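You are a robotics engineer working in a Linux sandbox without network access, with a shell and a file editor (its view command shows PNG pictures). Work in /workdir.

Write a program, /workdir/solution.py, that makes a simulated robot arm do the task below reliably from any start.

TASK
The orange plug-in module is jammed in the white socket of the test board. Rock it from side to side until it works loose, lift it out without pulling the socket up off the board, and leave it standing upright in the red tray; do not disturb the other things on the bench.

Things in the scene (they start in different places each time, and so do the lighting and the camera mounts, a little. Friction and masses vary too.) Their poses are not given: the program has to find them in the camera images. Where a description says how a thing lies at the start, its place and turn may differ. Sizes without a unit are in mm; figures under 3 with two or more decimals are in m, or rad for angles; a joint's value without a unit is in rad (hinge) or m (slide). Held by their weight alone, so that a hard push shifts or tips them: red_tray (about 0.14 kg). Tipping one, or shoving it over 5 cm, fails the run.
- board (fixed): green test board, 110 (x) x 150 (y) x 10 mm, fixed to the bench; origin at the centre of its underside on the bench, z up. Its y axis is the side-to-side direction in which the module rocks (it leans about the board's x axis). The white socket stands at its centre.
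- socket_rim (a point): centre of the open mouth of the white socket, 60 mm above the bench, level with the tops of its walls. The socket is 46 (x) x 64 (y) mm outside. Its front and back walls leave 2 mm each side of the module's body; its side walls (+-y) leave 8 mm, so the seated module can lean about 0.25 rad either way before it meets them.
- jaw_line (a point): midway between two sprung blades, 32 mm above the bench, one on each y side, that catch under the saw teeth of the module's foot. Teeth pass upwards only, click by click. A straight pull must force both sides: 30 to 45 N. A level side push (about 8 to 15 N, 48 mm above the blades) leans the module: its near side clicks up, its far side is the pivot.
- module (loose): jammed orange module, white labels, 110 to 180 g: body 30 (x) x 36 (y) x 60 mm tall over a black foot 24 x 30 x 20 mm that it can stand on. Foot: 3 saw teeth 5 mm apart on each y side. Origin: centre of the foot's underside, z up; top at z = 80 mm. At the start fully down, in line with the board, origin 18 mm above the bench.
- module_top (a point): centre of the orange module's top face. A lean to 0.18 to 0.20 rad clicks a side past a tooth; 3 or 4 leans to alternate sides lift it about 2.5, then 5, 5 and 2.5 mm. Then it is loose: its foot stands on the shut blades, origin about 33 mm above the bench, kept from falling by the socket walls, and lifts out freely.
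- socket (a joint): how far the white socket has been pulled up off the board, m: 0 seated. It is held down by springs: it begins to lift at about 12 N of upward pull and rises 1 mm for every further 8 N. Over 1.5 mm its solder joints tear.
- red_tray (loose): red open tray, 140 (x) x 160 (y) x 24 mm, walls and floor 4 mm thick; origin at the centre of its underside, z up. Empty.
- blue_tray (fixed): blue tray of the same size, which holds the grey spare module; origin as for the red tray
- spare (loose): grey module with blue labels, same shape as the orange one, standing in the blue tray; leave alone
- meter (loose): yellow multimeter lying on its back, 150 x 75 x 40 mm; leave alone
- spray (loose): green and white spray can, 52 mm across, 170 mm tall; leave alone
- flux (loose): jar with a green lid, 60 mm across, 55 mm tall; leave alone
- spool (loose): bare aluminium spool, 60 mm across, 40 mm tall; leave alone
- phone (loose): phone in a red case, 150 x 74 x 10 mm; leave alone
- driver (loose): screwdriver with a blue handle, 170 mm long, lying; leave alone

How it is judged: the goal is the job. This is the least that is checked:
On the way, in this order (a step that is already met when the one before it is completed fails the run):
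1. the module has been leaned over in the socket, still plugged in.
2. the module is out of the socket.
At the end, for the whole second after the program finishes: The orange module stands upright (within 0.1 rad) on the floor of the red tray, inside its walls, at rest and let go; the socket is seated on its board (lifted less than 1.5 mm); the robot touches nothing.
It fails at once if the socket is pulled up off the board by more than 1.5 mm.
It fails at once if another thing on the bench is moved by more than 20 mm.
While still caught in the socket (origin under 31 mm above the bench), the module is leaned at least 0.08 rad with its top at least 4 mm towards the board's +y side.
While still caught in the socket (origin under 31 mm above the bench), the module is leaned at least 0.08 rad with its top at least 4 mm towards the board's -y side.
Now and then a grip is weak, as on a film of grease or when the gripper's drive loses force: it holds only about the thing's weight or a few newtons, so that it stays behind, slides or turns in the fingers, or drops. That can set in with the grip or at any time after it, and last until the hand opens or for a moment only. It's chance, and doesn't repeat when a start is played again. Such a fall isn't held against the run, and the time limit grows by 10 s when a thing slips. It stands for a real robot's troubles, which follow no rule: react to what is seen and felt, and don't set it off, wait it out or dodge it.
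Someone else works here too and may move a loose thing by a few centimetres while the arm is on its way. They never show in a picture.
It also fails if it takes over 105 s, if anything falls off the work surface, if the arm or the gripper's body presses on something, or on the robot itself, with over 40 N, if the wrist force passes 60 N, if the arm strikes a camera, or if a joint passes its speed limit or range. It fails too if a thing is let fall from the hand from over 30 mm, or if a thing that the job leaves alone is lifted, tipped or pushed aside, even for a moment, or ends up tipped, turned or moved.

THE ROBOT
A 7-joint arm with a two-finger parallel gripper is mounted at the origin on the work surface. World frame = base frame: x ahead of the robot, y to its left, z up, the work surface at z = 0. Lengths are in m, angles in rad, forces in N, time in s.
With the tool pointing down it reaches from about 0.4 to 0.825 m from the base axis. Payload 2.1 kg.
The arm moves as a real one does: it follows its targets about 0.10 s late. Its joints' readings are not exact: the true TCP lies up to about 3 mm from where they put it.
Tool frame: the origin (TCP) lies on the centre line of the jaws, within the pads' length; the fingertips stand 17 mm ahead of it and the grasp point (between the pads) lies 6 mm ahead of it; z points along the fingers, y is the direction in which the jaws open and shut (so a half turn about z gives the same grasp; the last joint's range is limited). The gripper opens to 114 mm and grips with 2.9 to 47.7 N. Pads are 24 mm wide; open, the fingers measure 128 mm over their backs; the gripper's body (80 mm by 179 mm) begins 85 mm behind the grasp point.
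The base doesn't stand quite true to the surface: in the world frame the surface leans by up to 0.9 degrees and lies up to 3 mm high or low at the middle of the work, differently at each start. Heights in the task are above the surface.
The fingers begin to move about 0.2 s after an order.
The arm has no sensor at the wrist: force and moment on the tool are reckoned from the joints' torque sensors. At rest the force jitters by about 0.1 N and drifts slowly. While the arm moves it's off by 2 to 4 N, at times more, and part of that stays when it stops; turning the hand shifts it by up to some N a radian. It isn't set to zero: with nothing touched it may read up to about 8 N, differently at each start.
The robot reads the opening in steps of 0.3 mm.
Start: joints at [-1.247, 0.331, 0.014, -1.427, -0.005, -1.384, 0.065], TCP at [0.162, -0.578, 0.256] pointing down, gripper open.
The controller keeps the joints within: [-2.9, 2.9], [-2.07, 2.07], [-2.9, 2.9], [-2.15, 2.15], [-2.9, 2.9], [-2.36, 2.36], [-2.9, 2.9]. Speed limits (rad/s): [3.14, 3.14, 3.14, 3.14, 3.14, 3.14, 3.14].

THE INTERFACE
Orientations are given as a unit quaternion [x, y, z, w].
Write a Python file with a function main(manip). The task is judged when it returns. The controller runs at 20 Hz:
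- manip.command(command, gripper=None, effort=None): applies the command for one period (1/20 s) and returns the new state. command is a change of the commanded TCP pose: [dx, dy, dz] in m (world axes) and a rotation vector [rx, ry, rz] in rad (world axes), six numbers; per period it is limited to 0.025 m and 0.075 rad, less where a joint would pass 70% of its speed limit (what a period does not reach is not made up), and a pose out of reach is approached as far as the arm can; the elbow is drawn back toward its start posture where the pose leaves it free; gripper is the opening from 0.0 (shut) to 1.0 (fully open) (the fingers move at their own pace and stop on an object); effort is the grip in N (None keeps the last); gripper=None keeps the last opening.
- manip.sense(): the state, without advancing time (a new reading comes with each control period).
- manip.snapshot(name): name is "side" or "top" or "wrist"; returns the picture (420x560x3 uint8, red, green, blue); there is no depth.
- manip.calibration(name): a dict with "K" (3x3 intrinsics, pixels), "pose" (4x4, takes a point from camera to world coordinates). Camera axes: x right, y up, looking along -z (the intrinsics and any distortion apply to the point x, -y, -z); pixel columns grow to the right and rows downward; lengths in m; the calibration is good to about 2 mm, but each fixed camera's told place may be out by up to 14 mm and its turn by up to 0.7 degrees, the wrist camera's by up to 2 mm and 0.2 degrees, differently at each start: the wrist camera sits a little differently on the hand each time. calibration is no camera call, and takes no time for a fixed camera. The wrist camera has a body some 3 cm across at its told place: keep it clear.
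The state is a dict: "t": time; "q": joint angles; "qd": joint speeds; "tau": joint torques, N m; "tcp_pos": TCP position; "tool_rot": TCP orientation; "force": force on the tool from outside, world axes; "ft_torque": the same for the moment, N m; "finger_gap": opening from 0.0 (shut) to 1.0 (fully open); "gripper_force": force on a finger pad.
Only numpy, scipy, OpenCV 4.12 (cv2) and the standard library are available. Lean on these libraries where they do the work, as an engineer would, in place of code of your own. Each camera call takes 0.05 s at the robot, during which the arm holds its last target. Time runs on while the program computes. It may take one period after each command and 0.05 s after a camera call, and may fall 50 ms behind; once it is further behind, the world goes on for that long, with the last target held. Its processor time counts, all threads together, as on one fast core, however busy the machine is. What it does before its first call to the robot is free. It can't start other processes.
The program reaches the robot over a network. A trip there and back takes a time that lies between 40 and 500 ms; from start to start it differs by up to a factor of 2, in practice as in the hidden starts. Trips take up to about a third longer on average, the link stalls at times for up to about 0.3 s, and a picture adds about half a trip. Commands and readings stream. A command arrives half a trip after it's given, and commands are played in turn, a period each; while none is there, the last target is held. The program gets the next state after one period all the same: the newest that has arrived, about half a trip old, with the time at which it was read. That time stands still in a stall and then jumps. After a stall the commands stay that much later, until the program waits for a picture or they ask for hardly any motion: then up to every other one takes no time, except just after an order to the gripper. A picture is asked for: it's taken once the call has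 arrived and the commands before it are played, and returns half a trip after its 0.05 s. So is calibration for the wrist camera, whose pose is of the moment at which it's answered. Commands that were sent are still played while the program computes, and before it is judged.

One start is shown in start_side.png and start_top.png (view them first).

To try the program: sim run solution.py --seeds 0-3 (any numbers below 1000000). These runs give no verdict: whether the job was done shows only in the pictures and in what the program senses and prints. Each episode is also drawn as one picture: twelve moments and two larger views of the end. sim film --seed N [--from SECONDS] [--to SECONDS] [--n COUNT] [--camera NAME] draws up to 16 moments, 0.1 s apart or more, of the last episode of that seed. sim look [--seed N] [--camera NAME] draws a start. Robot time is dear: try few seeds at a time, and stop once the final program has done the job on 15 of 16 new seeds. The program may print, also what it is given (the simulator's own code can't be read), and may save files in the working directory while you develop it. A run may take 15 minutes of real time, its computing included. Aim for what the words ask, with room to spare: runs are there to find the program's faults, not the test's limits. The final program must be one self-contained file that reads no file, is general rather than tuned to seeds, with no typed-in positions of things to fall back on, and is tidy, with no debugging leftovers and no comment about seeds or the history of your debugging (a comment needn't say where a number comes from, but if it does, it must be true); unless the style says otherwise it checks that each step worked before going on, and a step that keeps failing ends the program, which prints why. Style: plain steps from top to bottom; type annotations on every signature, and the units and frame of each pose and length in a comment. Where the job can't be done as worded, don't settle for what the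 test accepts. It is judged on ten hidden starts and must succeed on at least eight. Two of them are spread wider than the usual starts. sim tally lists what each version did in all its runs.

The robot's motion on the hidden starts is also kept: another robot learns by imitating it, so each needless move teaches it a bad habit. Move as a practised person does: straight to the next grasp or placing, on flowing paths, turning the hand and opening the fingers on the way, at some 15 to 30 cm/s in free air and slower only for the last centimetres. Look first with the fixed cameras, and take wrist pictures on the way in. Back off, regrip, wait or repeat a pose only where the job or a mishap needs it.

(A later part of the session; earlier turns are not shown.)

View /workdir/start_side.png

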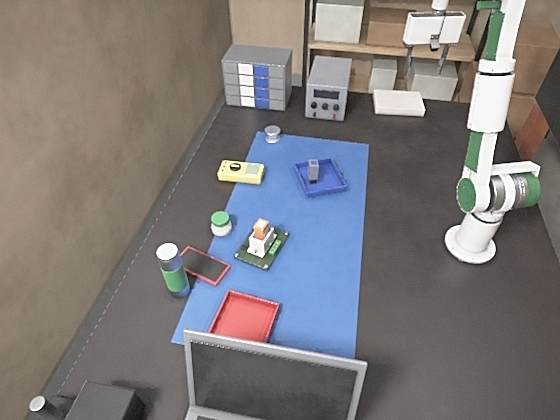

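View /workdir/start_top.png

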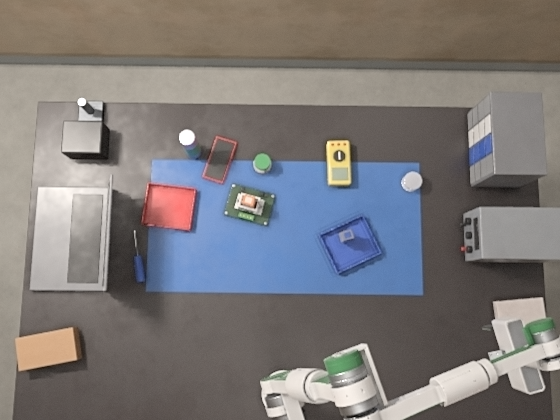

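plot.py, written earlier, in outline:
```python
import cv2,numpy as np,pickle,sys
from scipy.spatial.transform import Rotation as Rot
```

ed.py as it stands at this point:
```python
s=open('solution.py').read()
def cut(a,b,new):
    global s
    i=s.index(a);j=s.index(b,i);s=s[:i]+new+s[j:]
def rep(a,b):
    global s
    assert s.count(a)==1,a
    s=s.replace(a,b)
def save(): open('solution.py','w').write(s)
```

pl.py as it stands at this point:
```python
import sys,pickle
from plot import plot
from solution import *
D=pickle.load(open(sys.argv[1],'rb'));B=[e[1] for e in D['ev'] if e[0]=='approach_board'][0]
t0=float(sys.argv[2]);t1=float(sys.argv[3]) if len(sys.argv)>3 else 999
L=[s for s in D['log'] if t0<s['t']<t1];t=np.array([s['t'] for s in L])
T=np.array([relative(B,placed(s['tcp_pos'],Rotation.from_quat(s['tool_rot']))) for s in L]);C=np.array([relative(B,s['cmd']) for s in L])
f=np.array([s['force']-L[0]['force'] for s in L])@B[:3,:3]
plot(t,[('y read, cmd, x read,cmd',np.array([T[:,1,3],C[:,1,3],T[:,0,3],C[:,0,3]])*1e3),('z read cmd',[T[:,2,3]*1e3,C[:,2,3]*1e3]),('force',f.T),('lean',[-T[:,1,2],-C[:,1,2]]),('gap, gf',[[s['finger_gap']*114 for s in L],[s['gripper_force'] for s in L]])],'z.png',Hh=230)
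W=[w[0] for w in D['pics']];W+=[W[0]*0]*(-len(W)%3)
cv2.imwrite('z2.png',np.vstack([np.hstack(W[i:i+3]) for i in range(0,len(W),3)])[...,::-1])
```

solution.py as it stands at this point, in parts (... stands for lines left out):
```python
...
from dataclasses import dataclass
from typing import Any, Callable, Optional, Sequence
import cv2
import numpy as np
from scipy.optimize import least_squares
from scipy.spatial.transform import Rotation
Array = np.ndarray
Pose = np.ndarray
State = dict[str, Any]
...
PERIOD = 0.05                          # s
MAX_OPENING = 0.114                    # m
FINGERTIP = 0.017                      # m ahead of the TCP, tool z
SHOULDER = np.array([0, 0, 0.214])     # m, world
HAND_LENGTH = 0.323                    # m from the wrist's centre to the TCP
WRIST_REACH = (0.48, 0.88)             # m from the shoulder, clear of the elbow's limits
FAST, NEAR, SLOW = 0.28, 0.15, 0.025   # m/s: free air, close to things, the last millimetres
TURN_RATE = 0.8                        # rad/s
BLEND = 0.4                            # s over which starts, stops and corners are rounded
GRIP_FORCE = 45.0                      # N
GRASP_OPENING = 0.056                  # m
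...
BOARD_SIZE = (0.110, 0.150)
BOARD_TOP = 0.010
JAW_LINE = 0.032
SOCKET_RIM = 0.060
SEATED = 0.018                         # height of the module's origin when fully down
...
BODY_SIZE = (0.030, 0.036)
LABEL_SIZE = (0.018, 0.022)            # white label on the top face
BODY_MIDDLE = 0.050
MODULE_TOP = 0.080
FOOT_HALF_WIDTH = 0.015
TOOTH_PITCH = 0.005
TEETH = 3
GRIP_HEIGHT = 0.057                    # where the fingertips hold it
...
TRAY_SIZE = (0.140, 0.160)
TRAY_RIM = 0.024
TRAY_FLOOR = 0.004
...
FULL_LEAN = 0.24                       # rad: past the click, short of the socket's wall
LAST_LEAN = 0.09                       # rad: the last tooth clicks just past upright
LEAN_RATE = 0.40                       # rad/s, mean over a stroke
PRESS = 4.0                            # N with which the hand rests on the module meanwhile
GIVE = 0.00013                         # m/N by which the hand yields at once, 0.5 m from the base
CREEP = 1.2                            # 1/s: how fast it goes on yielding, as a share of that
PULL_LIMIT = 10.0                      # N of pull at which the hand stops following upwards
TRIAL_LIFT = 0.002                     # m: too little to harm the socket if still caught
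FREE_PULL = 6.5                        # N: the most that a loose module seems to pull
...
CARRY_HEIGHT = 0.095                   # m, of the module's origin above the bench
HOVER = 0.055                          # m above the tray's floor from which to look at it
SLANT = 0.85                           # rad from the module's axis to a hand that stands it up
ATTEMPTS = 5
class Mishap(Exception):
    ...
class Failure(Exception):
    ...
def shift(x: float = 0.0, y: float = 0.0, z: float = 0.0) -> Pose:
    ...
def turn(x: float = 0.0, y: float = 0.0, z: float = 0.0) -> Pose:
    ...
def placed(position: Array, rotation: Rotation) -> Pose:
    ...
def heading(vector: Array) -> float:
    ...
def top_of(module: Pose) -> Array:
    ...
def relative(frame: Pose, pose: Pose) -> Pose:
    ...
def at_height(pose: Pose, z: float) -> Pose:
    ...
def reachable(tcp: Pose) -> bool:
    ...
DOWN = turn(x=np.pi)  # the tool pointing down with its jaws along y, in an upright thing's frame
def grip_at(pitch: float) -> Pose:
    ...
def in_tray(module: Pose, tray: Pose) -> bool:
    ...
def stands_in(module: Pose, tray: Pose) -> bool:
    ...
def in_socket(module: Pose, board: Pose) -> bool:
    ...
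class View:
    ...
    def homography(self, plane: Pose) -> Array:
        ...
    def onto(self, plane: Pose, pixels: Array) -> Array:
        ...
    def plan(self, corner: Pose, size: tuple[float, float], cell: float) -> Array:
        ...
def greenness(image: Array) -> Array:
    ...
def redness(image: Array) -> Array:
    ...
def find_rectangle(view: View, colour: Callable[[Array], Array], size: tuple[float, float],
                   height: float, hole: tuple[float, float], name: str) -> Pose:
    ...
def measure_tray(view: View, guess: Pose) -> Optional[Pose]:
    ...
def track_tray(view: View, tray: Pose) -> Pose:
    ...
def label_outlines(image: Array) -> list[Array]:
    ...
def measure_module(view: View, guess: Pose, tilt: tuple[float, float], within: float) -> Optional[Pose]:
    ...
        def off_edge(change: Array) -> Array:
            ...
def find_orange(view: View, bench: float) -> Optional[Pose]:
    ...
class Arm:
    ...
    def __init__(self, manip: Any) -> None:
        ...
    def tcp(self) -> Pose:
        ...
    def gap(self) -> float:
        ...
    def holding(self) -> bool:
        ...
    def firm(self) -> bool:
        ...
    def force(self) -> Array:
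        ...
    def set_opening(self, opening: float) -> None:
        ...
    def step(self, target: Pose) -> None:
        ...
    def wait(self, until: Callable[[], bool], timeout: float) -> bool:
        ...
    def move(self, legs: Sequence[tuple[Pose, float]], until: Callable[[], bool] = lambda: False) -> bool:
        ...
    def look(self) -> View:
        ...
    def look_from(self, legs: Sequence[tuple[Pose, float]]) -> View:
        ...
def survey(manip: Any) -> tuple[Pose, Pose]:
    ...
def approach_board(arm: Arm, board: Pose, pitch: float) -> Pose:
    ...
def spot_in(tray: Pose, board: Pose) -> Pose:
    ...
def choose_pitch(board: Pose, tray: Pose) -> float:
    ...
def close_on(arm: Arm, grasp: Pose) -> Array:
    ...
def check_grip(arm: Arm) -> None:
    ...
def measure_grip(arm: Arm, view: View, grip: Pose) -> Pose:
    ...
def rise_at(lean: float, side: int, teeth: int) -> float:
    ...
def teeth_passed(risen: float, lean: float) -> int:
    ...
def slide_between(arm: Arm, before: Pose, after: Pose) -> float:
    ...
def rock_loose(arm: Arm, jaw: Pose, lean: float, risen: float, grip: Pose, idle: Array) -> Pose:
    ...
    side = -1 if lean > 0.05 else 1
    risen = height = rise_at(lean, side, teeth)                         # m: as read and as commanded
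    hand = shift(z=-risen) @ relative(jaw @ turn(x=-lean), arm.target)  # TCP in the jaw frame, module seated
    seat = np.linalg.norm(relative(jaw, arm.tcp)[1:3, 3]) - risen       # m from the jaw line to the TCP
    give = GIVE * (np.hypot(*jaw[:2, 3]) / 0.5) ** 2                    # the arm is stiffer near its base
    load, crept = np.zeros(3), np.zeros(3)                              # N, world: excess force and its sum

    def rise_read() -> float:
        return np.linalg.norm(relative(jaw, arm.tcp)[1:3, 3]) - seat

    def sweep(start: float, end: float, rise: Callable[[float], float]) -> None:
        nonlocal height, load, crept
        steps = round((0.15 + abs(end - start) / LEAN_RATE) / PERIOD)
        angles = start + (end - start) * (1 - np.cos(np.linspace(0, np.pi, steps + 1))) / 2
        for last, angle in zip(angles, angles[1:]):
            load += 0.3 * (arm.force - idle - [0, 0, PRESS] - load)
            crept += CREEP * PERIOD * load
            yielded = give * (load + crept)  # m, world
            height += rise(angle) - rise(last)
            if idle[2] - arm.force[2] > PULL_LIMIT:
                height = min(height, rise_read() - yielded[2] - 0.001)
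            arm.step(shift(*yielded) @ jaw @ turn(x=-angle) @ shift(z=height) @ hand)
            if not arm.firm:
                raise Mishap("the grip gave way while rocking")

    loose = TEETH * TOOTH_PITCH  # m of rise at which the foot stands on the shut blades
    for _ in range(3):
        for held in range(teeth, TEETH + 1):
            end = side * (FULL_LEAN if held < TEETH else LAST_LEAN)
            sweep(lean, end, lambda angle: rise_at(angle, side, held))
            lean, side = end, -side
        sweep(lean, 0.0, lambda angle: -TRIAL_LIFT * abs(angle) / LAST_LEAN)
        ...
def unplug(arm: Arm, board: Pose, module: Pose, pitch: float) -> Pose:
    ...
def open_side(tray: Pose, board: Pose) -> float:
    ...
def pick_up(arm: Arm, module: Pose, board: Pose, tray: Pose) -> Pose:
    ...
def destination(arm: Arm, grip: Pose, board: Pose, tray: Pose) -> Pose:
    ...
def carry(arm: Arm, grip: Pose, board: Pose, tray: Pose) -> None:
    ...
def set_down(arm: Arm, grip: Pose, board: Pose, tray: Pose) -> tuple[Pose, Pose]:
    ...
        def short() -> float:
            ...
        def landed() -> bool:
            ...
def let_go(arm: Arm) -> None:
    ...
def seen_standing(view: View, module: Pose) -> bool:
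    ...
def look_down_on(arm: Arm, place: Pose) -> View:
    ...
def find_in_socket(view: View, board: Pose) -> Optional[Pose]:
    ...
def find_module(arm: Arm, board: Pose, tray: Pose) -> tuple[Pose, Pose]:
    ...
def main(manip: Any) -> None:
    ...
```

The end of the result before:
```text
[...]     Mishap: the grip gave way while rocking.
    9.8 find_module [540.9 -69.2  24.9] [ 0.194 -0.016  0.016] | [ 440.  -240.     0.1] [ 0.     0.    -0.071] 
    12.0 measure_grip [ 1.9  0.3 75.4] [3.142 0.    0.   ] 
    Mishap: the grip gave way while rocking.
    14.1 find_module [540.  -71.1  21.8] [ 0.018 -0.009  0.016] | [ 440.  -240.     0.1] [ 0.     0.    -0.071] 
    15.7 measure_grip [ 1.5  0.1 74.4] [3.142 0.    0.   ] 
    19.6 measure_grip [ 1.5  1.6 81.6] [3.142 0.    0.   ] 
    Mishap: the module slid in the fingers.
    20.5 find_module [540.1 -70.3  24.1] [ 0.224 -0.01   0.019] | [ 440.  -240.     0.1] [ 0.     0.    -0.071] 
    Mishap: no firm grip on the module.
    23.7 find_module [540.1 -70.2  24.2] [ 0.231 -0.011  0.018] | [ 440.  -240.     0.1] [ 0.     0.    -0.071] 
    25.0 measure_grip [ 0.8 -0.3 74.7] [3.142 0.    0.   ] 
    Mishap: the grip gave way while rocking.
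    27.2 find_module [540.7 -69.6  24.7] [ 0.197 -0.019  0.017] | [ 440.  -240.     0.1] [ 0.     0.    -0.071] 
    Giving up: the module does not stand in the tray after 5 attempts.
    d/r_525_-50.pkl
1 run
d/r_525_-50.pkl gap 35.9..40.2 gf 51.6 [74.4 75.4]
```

```bash
cd /workdir; cat > mo.py <<'E'
import pickle,glob,sys
from plot import plot
from solution import *
D=pickle.load(open(glob.glob('d/p2_*')[0],'rb'));Ri=Rotation.from_euler('z',-D['board'][3])
L=[s for s in D['log'] if 7<s['t']<26];F=Ri.apply([s['force'] for s in L]);M=Ri.apply([s['ft_torque'] for s in L])
print(np.linalg.lstsq(np.c_[F[:,1],np.ones(len(F))],M[:,0],rcond=None)[0])
d=np.linalg.lstsq(np.c_[F[:,1],np.ones(len(F))],M[:,0],rcond=None)[0][0]-.017
P=[]
for f in sys.argv[1:]:
  D=pickle.load(open(f,'rb'));B=[e[1] for e in D['ev'] if e[0]=='approach_board'][0]
  i=[k for k,s in enumerate(D['log']) if s['ph']=='rock_loose'][0];L=D['log'][i-3:i+95]
  T=np.array([relative(B,placed(s['tcp_pos'],Rotation.from_quat(s['tool_rot']))) for s in L])
  F=np.array([s['force']-L[0]['force'] for s in L])@B[:3,:3];M=np.array([s['ft_torque']-L[0]['ft_torque'] for s in L])@B[:3,:3]
  r=T[:,:3,3]-d*T[:,:3,2]-[0,0,.032];MJ=M+np.cross(r,F)
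  foot=T[:,1,3]+T[:,1,2]*(T[:,2,3]-.032)/-T[:,2,2]
  P.append((f+' red Mx*10, green Fy, blue lean*40, black foot y',[MJ[:,0]*10,F[:,1],-T[:,1,2]*40,np.clip(foot*1e3,-8,8)]))
plot(np.arange(98)*.05,P,'z.png',W=1200,Hh=230)
E
python3 mo.py d/bad24.pk d/r_500_-125.pkl d/r_650_-150.pkl d/r_605_64.pkl d/r_454_-130.pkl d/r_580_69.pkl
```

View /workdir/z.png

```text
[ 0.21859377 -0.05272706]
```

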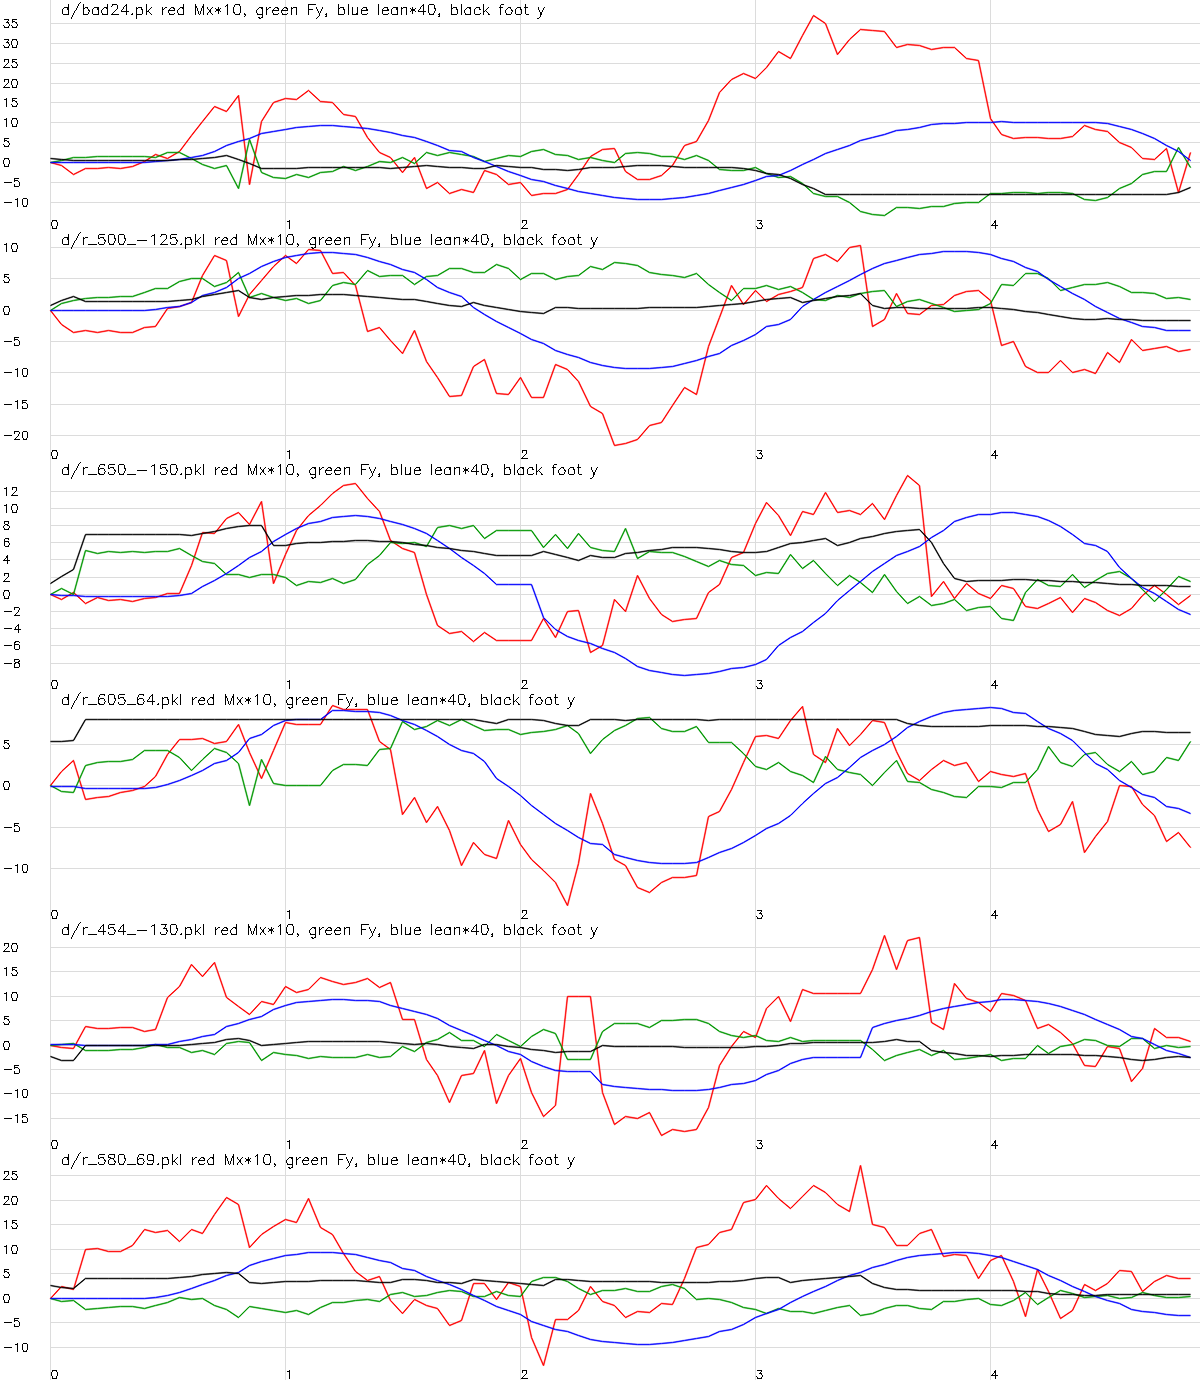

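```bash
cd /workdir; cp solution.py sol_v1.py; python3 - <<'E'
from ed import *
rep("GIVE = ","PUSH = 8.0                             # N sideways, the way it is being leaned\nSIDE_STIFFNESS = 2500.0                # N/m, roughly, of the arm holding the module\nGIVE = ")
rep("    def sweep(start: float, end: float, rise: Callable[[float], float]) -> None:\n        nonlocal height, load, crept","    def sweep(start: float, end: float, push: float, rise: Callable[[float], float]) -> None:\n        nonlocal height, load, crept, pushing")
rep("    def rise_read()","    pushing = 0.0\n\n    def rise_read()")
rep("            load += 0.3 * (arm.force - idle - [0, 0, PRESS] - load)\n","            pushing += 0.25 * (push - pushing)\n            load += 0.3 * (arm.force - idle - jaw[:3, :3] @ [0, -pushing, PRESS] - load)\n")
rep("arm.step(shift(*yielded) @ jaw @ turn","arm.step(shift(*yielded) @ jaw @ shift(y=pushing / SIDE_STIFFNESS) @ turn")
rep("sweep(lean, end, lambda","sweep(lean, end, side * PUSH * (held < TEETH), lambda")
rep("sweep(lean, 0.0, lambda","sweep(lean, 0.0, 0.0, lambda")
save()
E
cat solution.py harness.py - > dev2.py <<'E'
PUSH=0.;ATTEMPTS=3
def HOOK(arm):
    global PUSH
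    if PH[0]=='let_go': PUSH=12.
E
sim run dev2.py --seeds 24 | grep -v -E "close_on|choose_pitch|drawn|measure_tray"; cp d/r_525_-50.pkl d/a24.pk
cat solution.py harness.py - > dev.py <<< "ATTEMPTS=1"; sim run dev.py --seeds 24 | grep -v -E "close_on|choose_pitch|drawn|measure_tray"; python3 mo.py d/bad24.pk d/a24.pk d/r_525_-50.pkl;cp z.png z3.png; python3 pl.py d/a24.pk 4.5 19
```

View /workdir/z3.png

View /workdir/z.png

```text
seed 24: ran (30.12 s)
  peaks (forces smoothed over 0.04 s; joint_speed as a share of its limit): {'wrist_N': 25.81, 'joint_speed': 0.87}; upsets: ['red_tray was moved 35 mm at 2.0 s']
  printed:
    3.5 approach_board [540.9 -71.3   0.1] [0.    0.    0.016] 
    5.4 measure_grip [ 1.6 -0.1 74.4] [3.142 0.    0.   ] 
    Mishap: the grip gave way while rocking.
    9.8 find_module [540.9 -69.2  24.9] [ 0.194 -0.016  0.016] | [ 440.  -240.     0.1] [ 0.     0.    -0.071] 
    12.0 measure_grip [ 1.9  0.3 75.4] [3.142 0.    0.   ] 
    14.9 measure_grip [-1.2 -0.7 79. ] [3.142 0.    0.   ] 
    Mishap: the module slid in the fingers.
    15.8 find_module [538.9 -76.7  21.1] [-0.09  -0.001  0.023] | [ 440.  -240.     0.1] [ 0.     0.    -0.071] 
    17.3 measure_grip [ 1.5 -0.9 74.3] [3.142 0.    0.   ] 
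    22.6 measure_grip [ 2.7 -0.1 76.9] [3.142 0.    0.   ] 
    The module is still caught; rocking it some more.
    27.8 measure_grip [ 2.5  0.5 83.3] [3.142 0.    0.   ] 
    Mishap: the module slid in the fingers.
    28.7 find_module [537.9 -71.3  21.8] [ 0.05  -0.     0.011] | [ 440.  -240.     0.1] [ 0.     0.    -0.071] 
    Giving up: the module does not stand in the tray after 3 attempts.
    d/r_525_-50.pkl
1 run
seed 24: ran (17.5 s)
  peaks (forces smoothed over 0.04 s; joint_speed as a share of its limit): {'wrist_N': 14.94, 'joint_speed': 0.3}; upsets: ['red_tray was moved 35 mm at 2.0 s']
  printed:
    3.5 approach_board [540.9 -71.3   0.1] [0.    0.    0.016] 
    5.4 measure_grip [ 1.6 -0.1 74.4] [3.142 0.    0.   ] 
    10.7 measure_grip [ 1.5 -0.1 74.2] [3.142 0.    0.   ] 
    10.7 rock_loose [ 1.5 -0.1 74.2] [3.142 0.    0.   ] 
       F min [-5.7 -6.2 -9. ] max [ 1.5  6.  13.3] end [-0.  -3.7 -1.1] rise 14.9 q4 -1.84
    12.6 measure_grip [ 1.1 -0.2 73.3] [3.142 0.    0.   ] 
    14.4 set_down [ 429.2 -259.     1.6] [ 0.     0.    -0.047] | [ 428.5 -273.7   -2.4] [ 0.     0.    -0.047] landed [ 427.  -259.7    0.2] [ 0.001  0.005 -0.049]
    Done: the module stands in the red tray.
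    d/r_525_-50.pkl
1 run
[ 0.21859377 -0.05272706]
```

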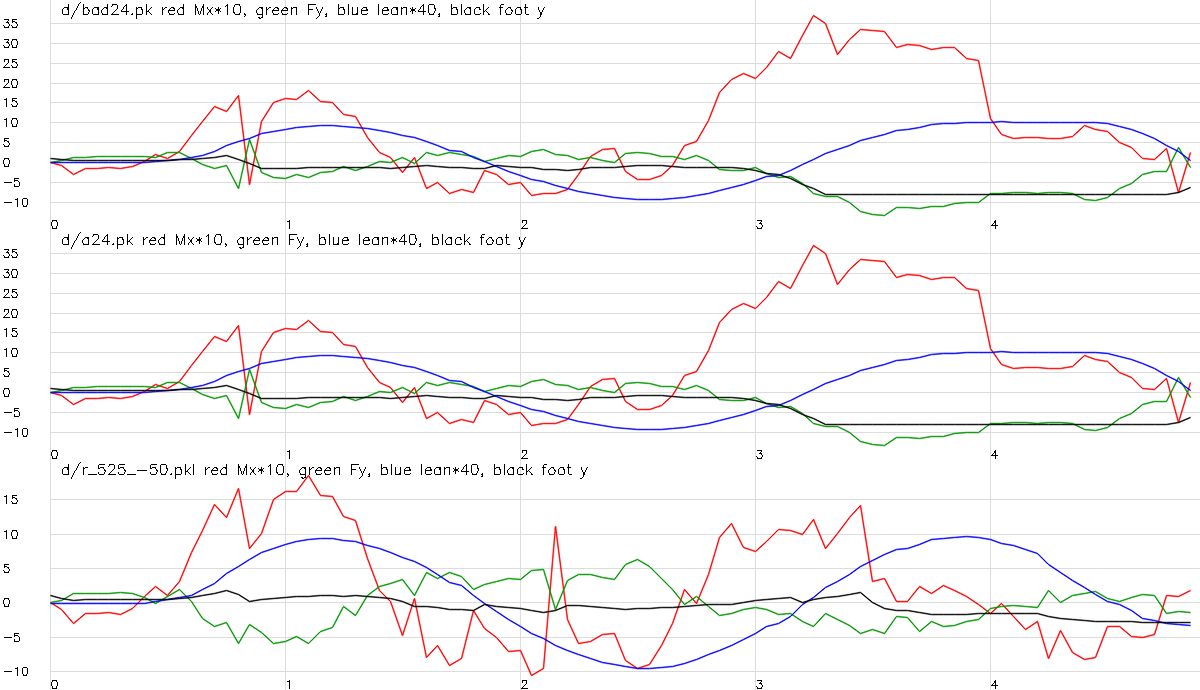

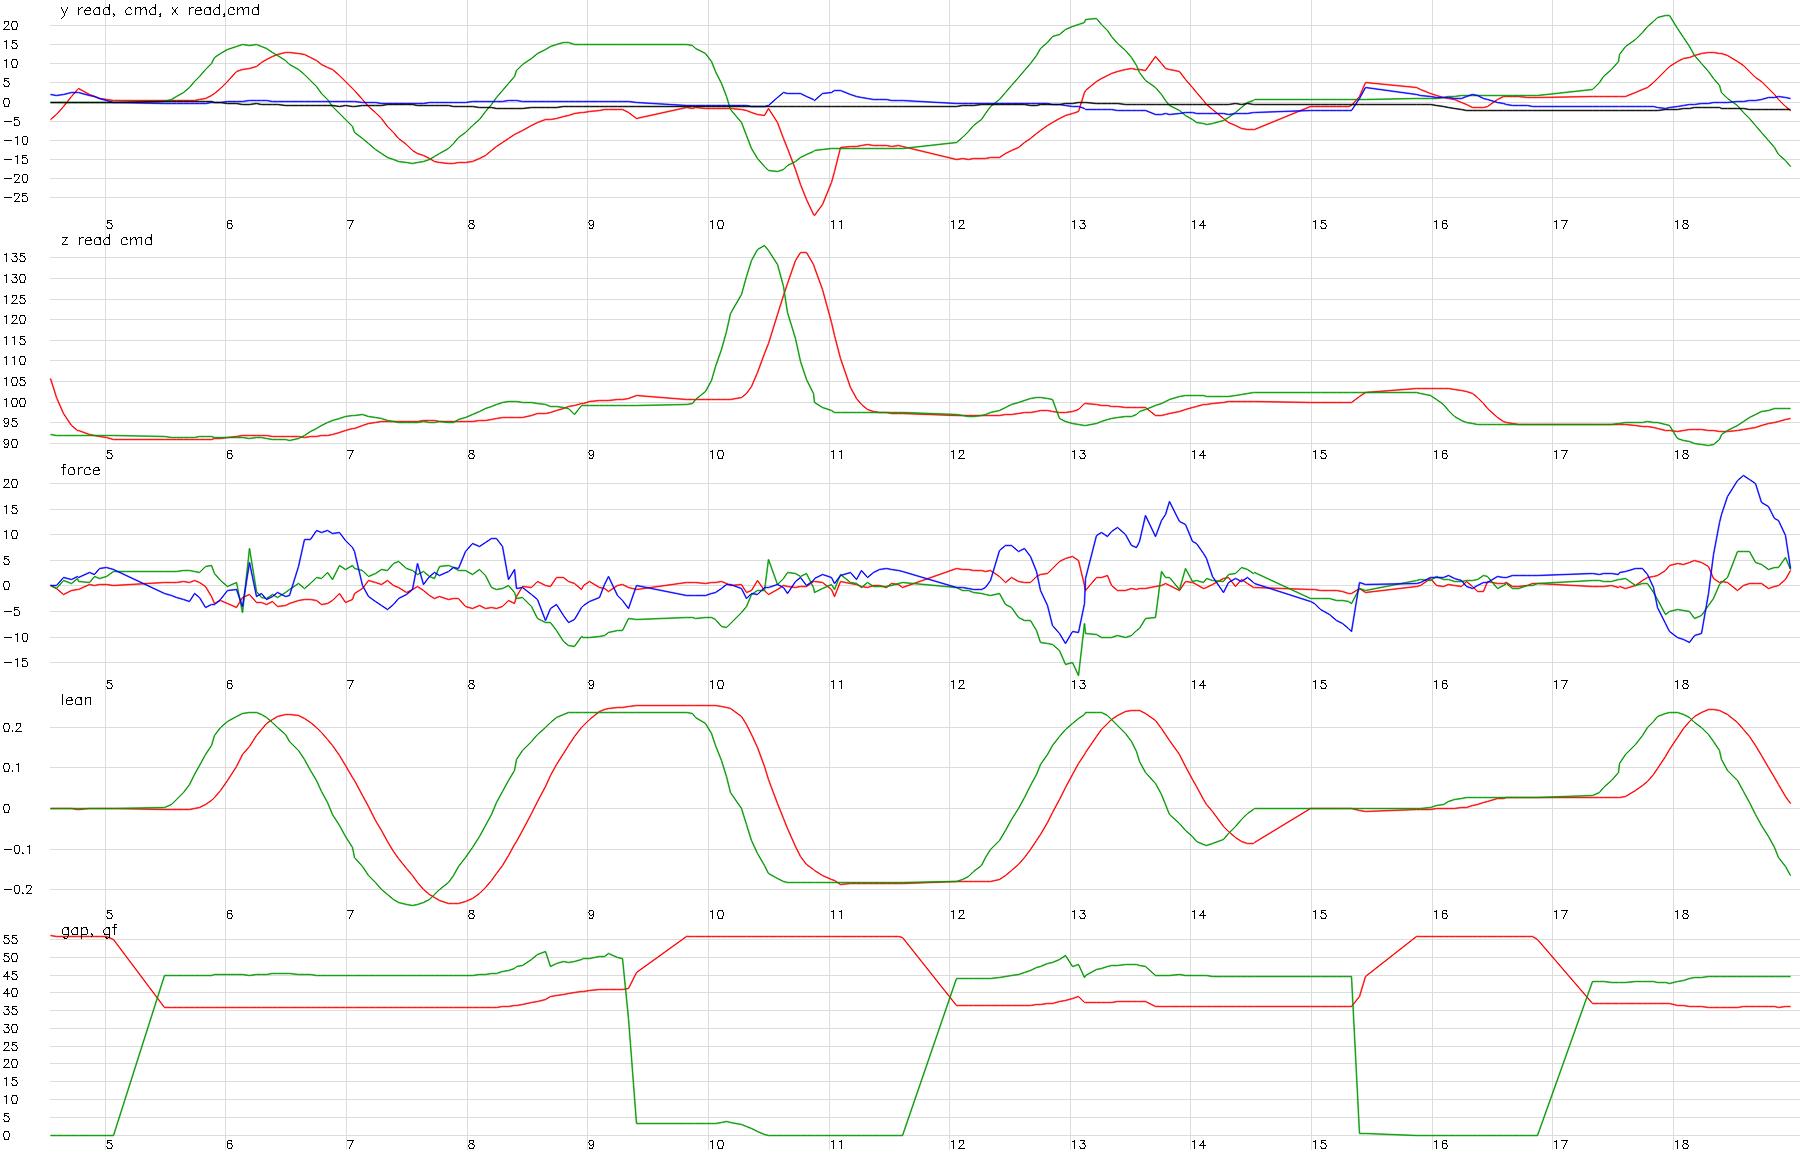

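```bash
cd /workdir; cat solution.py harness.py - > dev2.py <<'E'
PUSH=0.
_fm=find_module
def find_module(arm,board,tray):
    m,tray=_fm(arm,board,tray)
    P=lambda y,z:board@shift(0,y,z+.017)@DOWN
    def rep():
        v=arm.look();m=find_in_socket(v,board);print('top',None if m is None else top_of(relative(board,m))*1e3,relative(board,arm.tcp)[:3,3]*1e3,arm.state['gripper_force'])
    arm.move([(P(-.012,.078),.05)]);rep();f=arm.force
    for y,z in((.034,.084),(-.03,.086),(.034,.09)):
        arm.move([(P(y,z),.02)],until=lambda:np.linalg.norm(arm.force-f)>24);rep()
        arm.move([(P(np.sign(y)*.006,z),.05)]);rep()
    raise Failure('x')
E
sim run dev2.py --seeds 24 | grep -v -E "close_on|choose_pitch|drawn|measure_tray"; python3 pl.py d/r_525_-50.pkl 9.5;python3 -c "
import pickle,numpy as np,cv2
D=pickle.load(open('d/r_525_-50.pkl','rb'))
W=[w[0][160:330,200:380] for w in D['pics']];W+=[W[0]*0]*(-len(W)%5)
cv2.imwrite('z2.png',cv2.resize(np.vstack([np.hstack(W[i:i+5]) for i in range(0,len(W),5)])[...,::-1],None,fx=2,fy=2))"
```

View /workdir/z.png

View /workdir/z2.png

```text
seed 24: ran (24.07 s)
  peaks (forces smoothed over 0.04 s; joint_speed as a share of its limit): {'wrist_N': 26.87, 'joint_speed': 0.36}; upsets: ['red_tray was moved 35 mm at 2.0 s']
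  printed:
    3.5 approach_board [540.9 -71.3   0.1] [0.    0.    0.016] 
    5.4 measure_grip [ 1.6 -0.1 74.4] [3.142 0.    0.   ] 
    Mishap: the grip gave way while rocking.
    9.8 find_module [540.9 -69.2  24.9] [ 0.194 -0.016  0.016] | [ 440.  -240.     0.1] [ 0.     0.    -0.071] 
    top [ -1.347 -13.512 102.778] [  1.906 -11.34   94.729] 0.0
    top [ -3.44   -9.321 103.067] [-0.823  1.372 99.035] 11.32185803799075
    top [ -2.952 -12.933 102.306] [ -2.918  -2.433 100.119] 4.432764170817336
    top [ -1.274 -17.435 102.625] [  1.364 -23.787 102.118] 3.4014220722019672
    top [ -1.472 -16.388 102.048] [  1.161  -7.027 102.813] 8.010146274273211e-05
    top [ -3.016  -9.895 103.111] [ -0.887   0.986 105.571] 10.758256140388767
    top [ -3.19 -12.74 102.34] [ -2.664  -2.176 105.957] 4.767937193489615
    Giving up: x.
    d/r_525_-50.pkl
1 run
```

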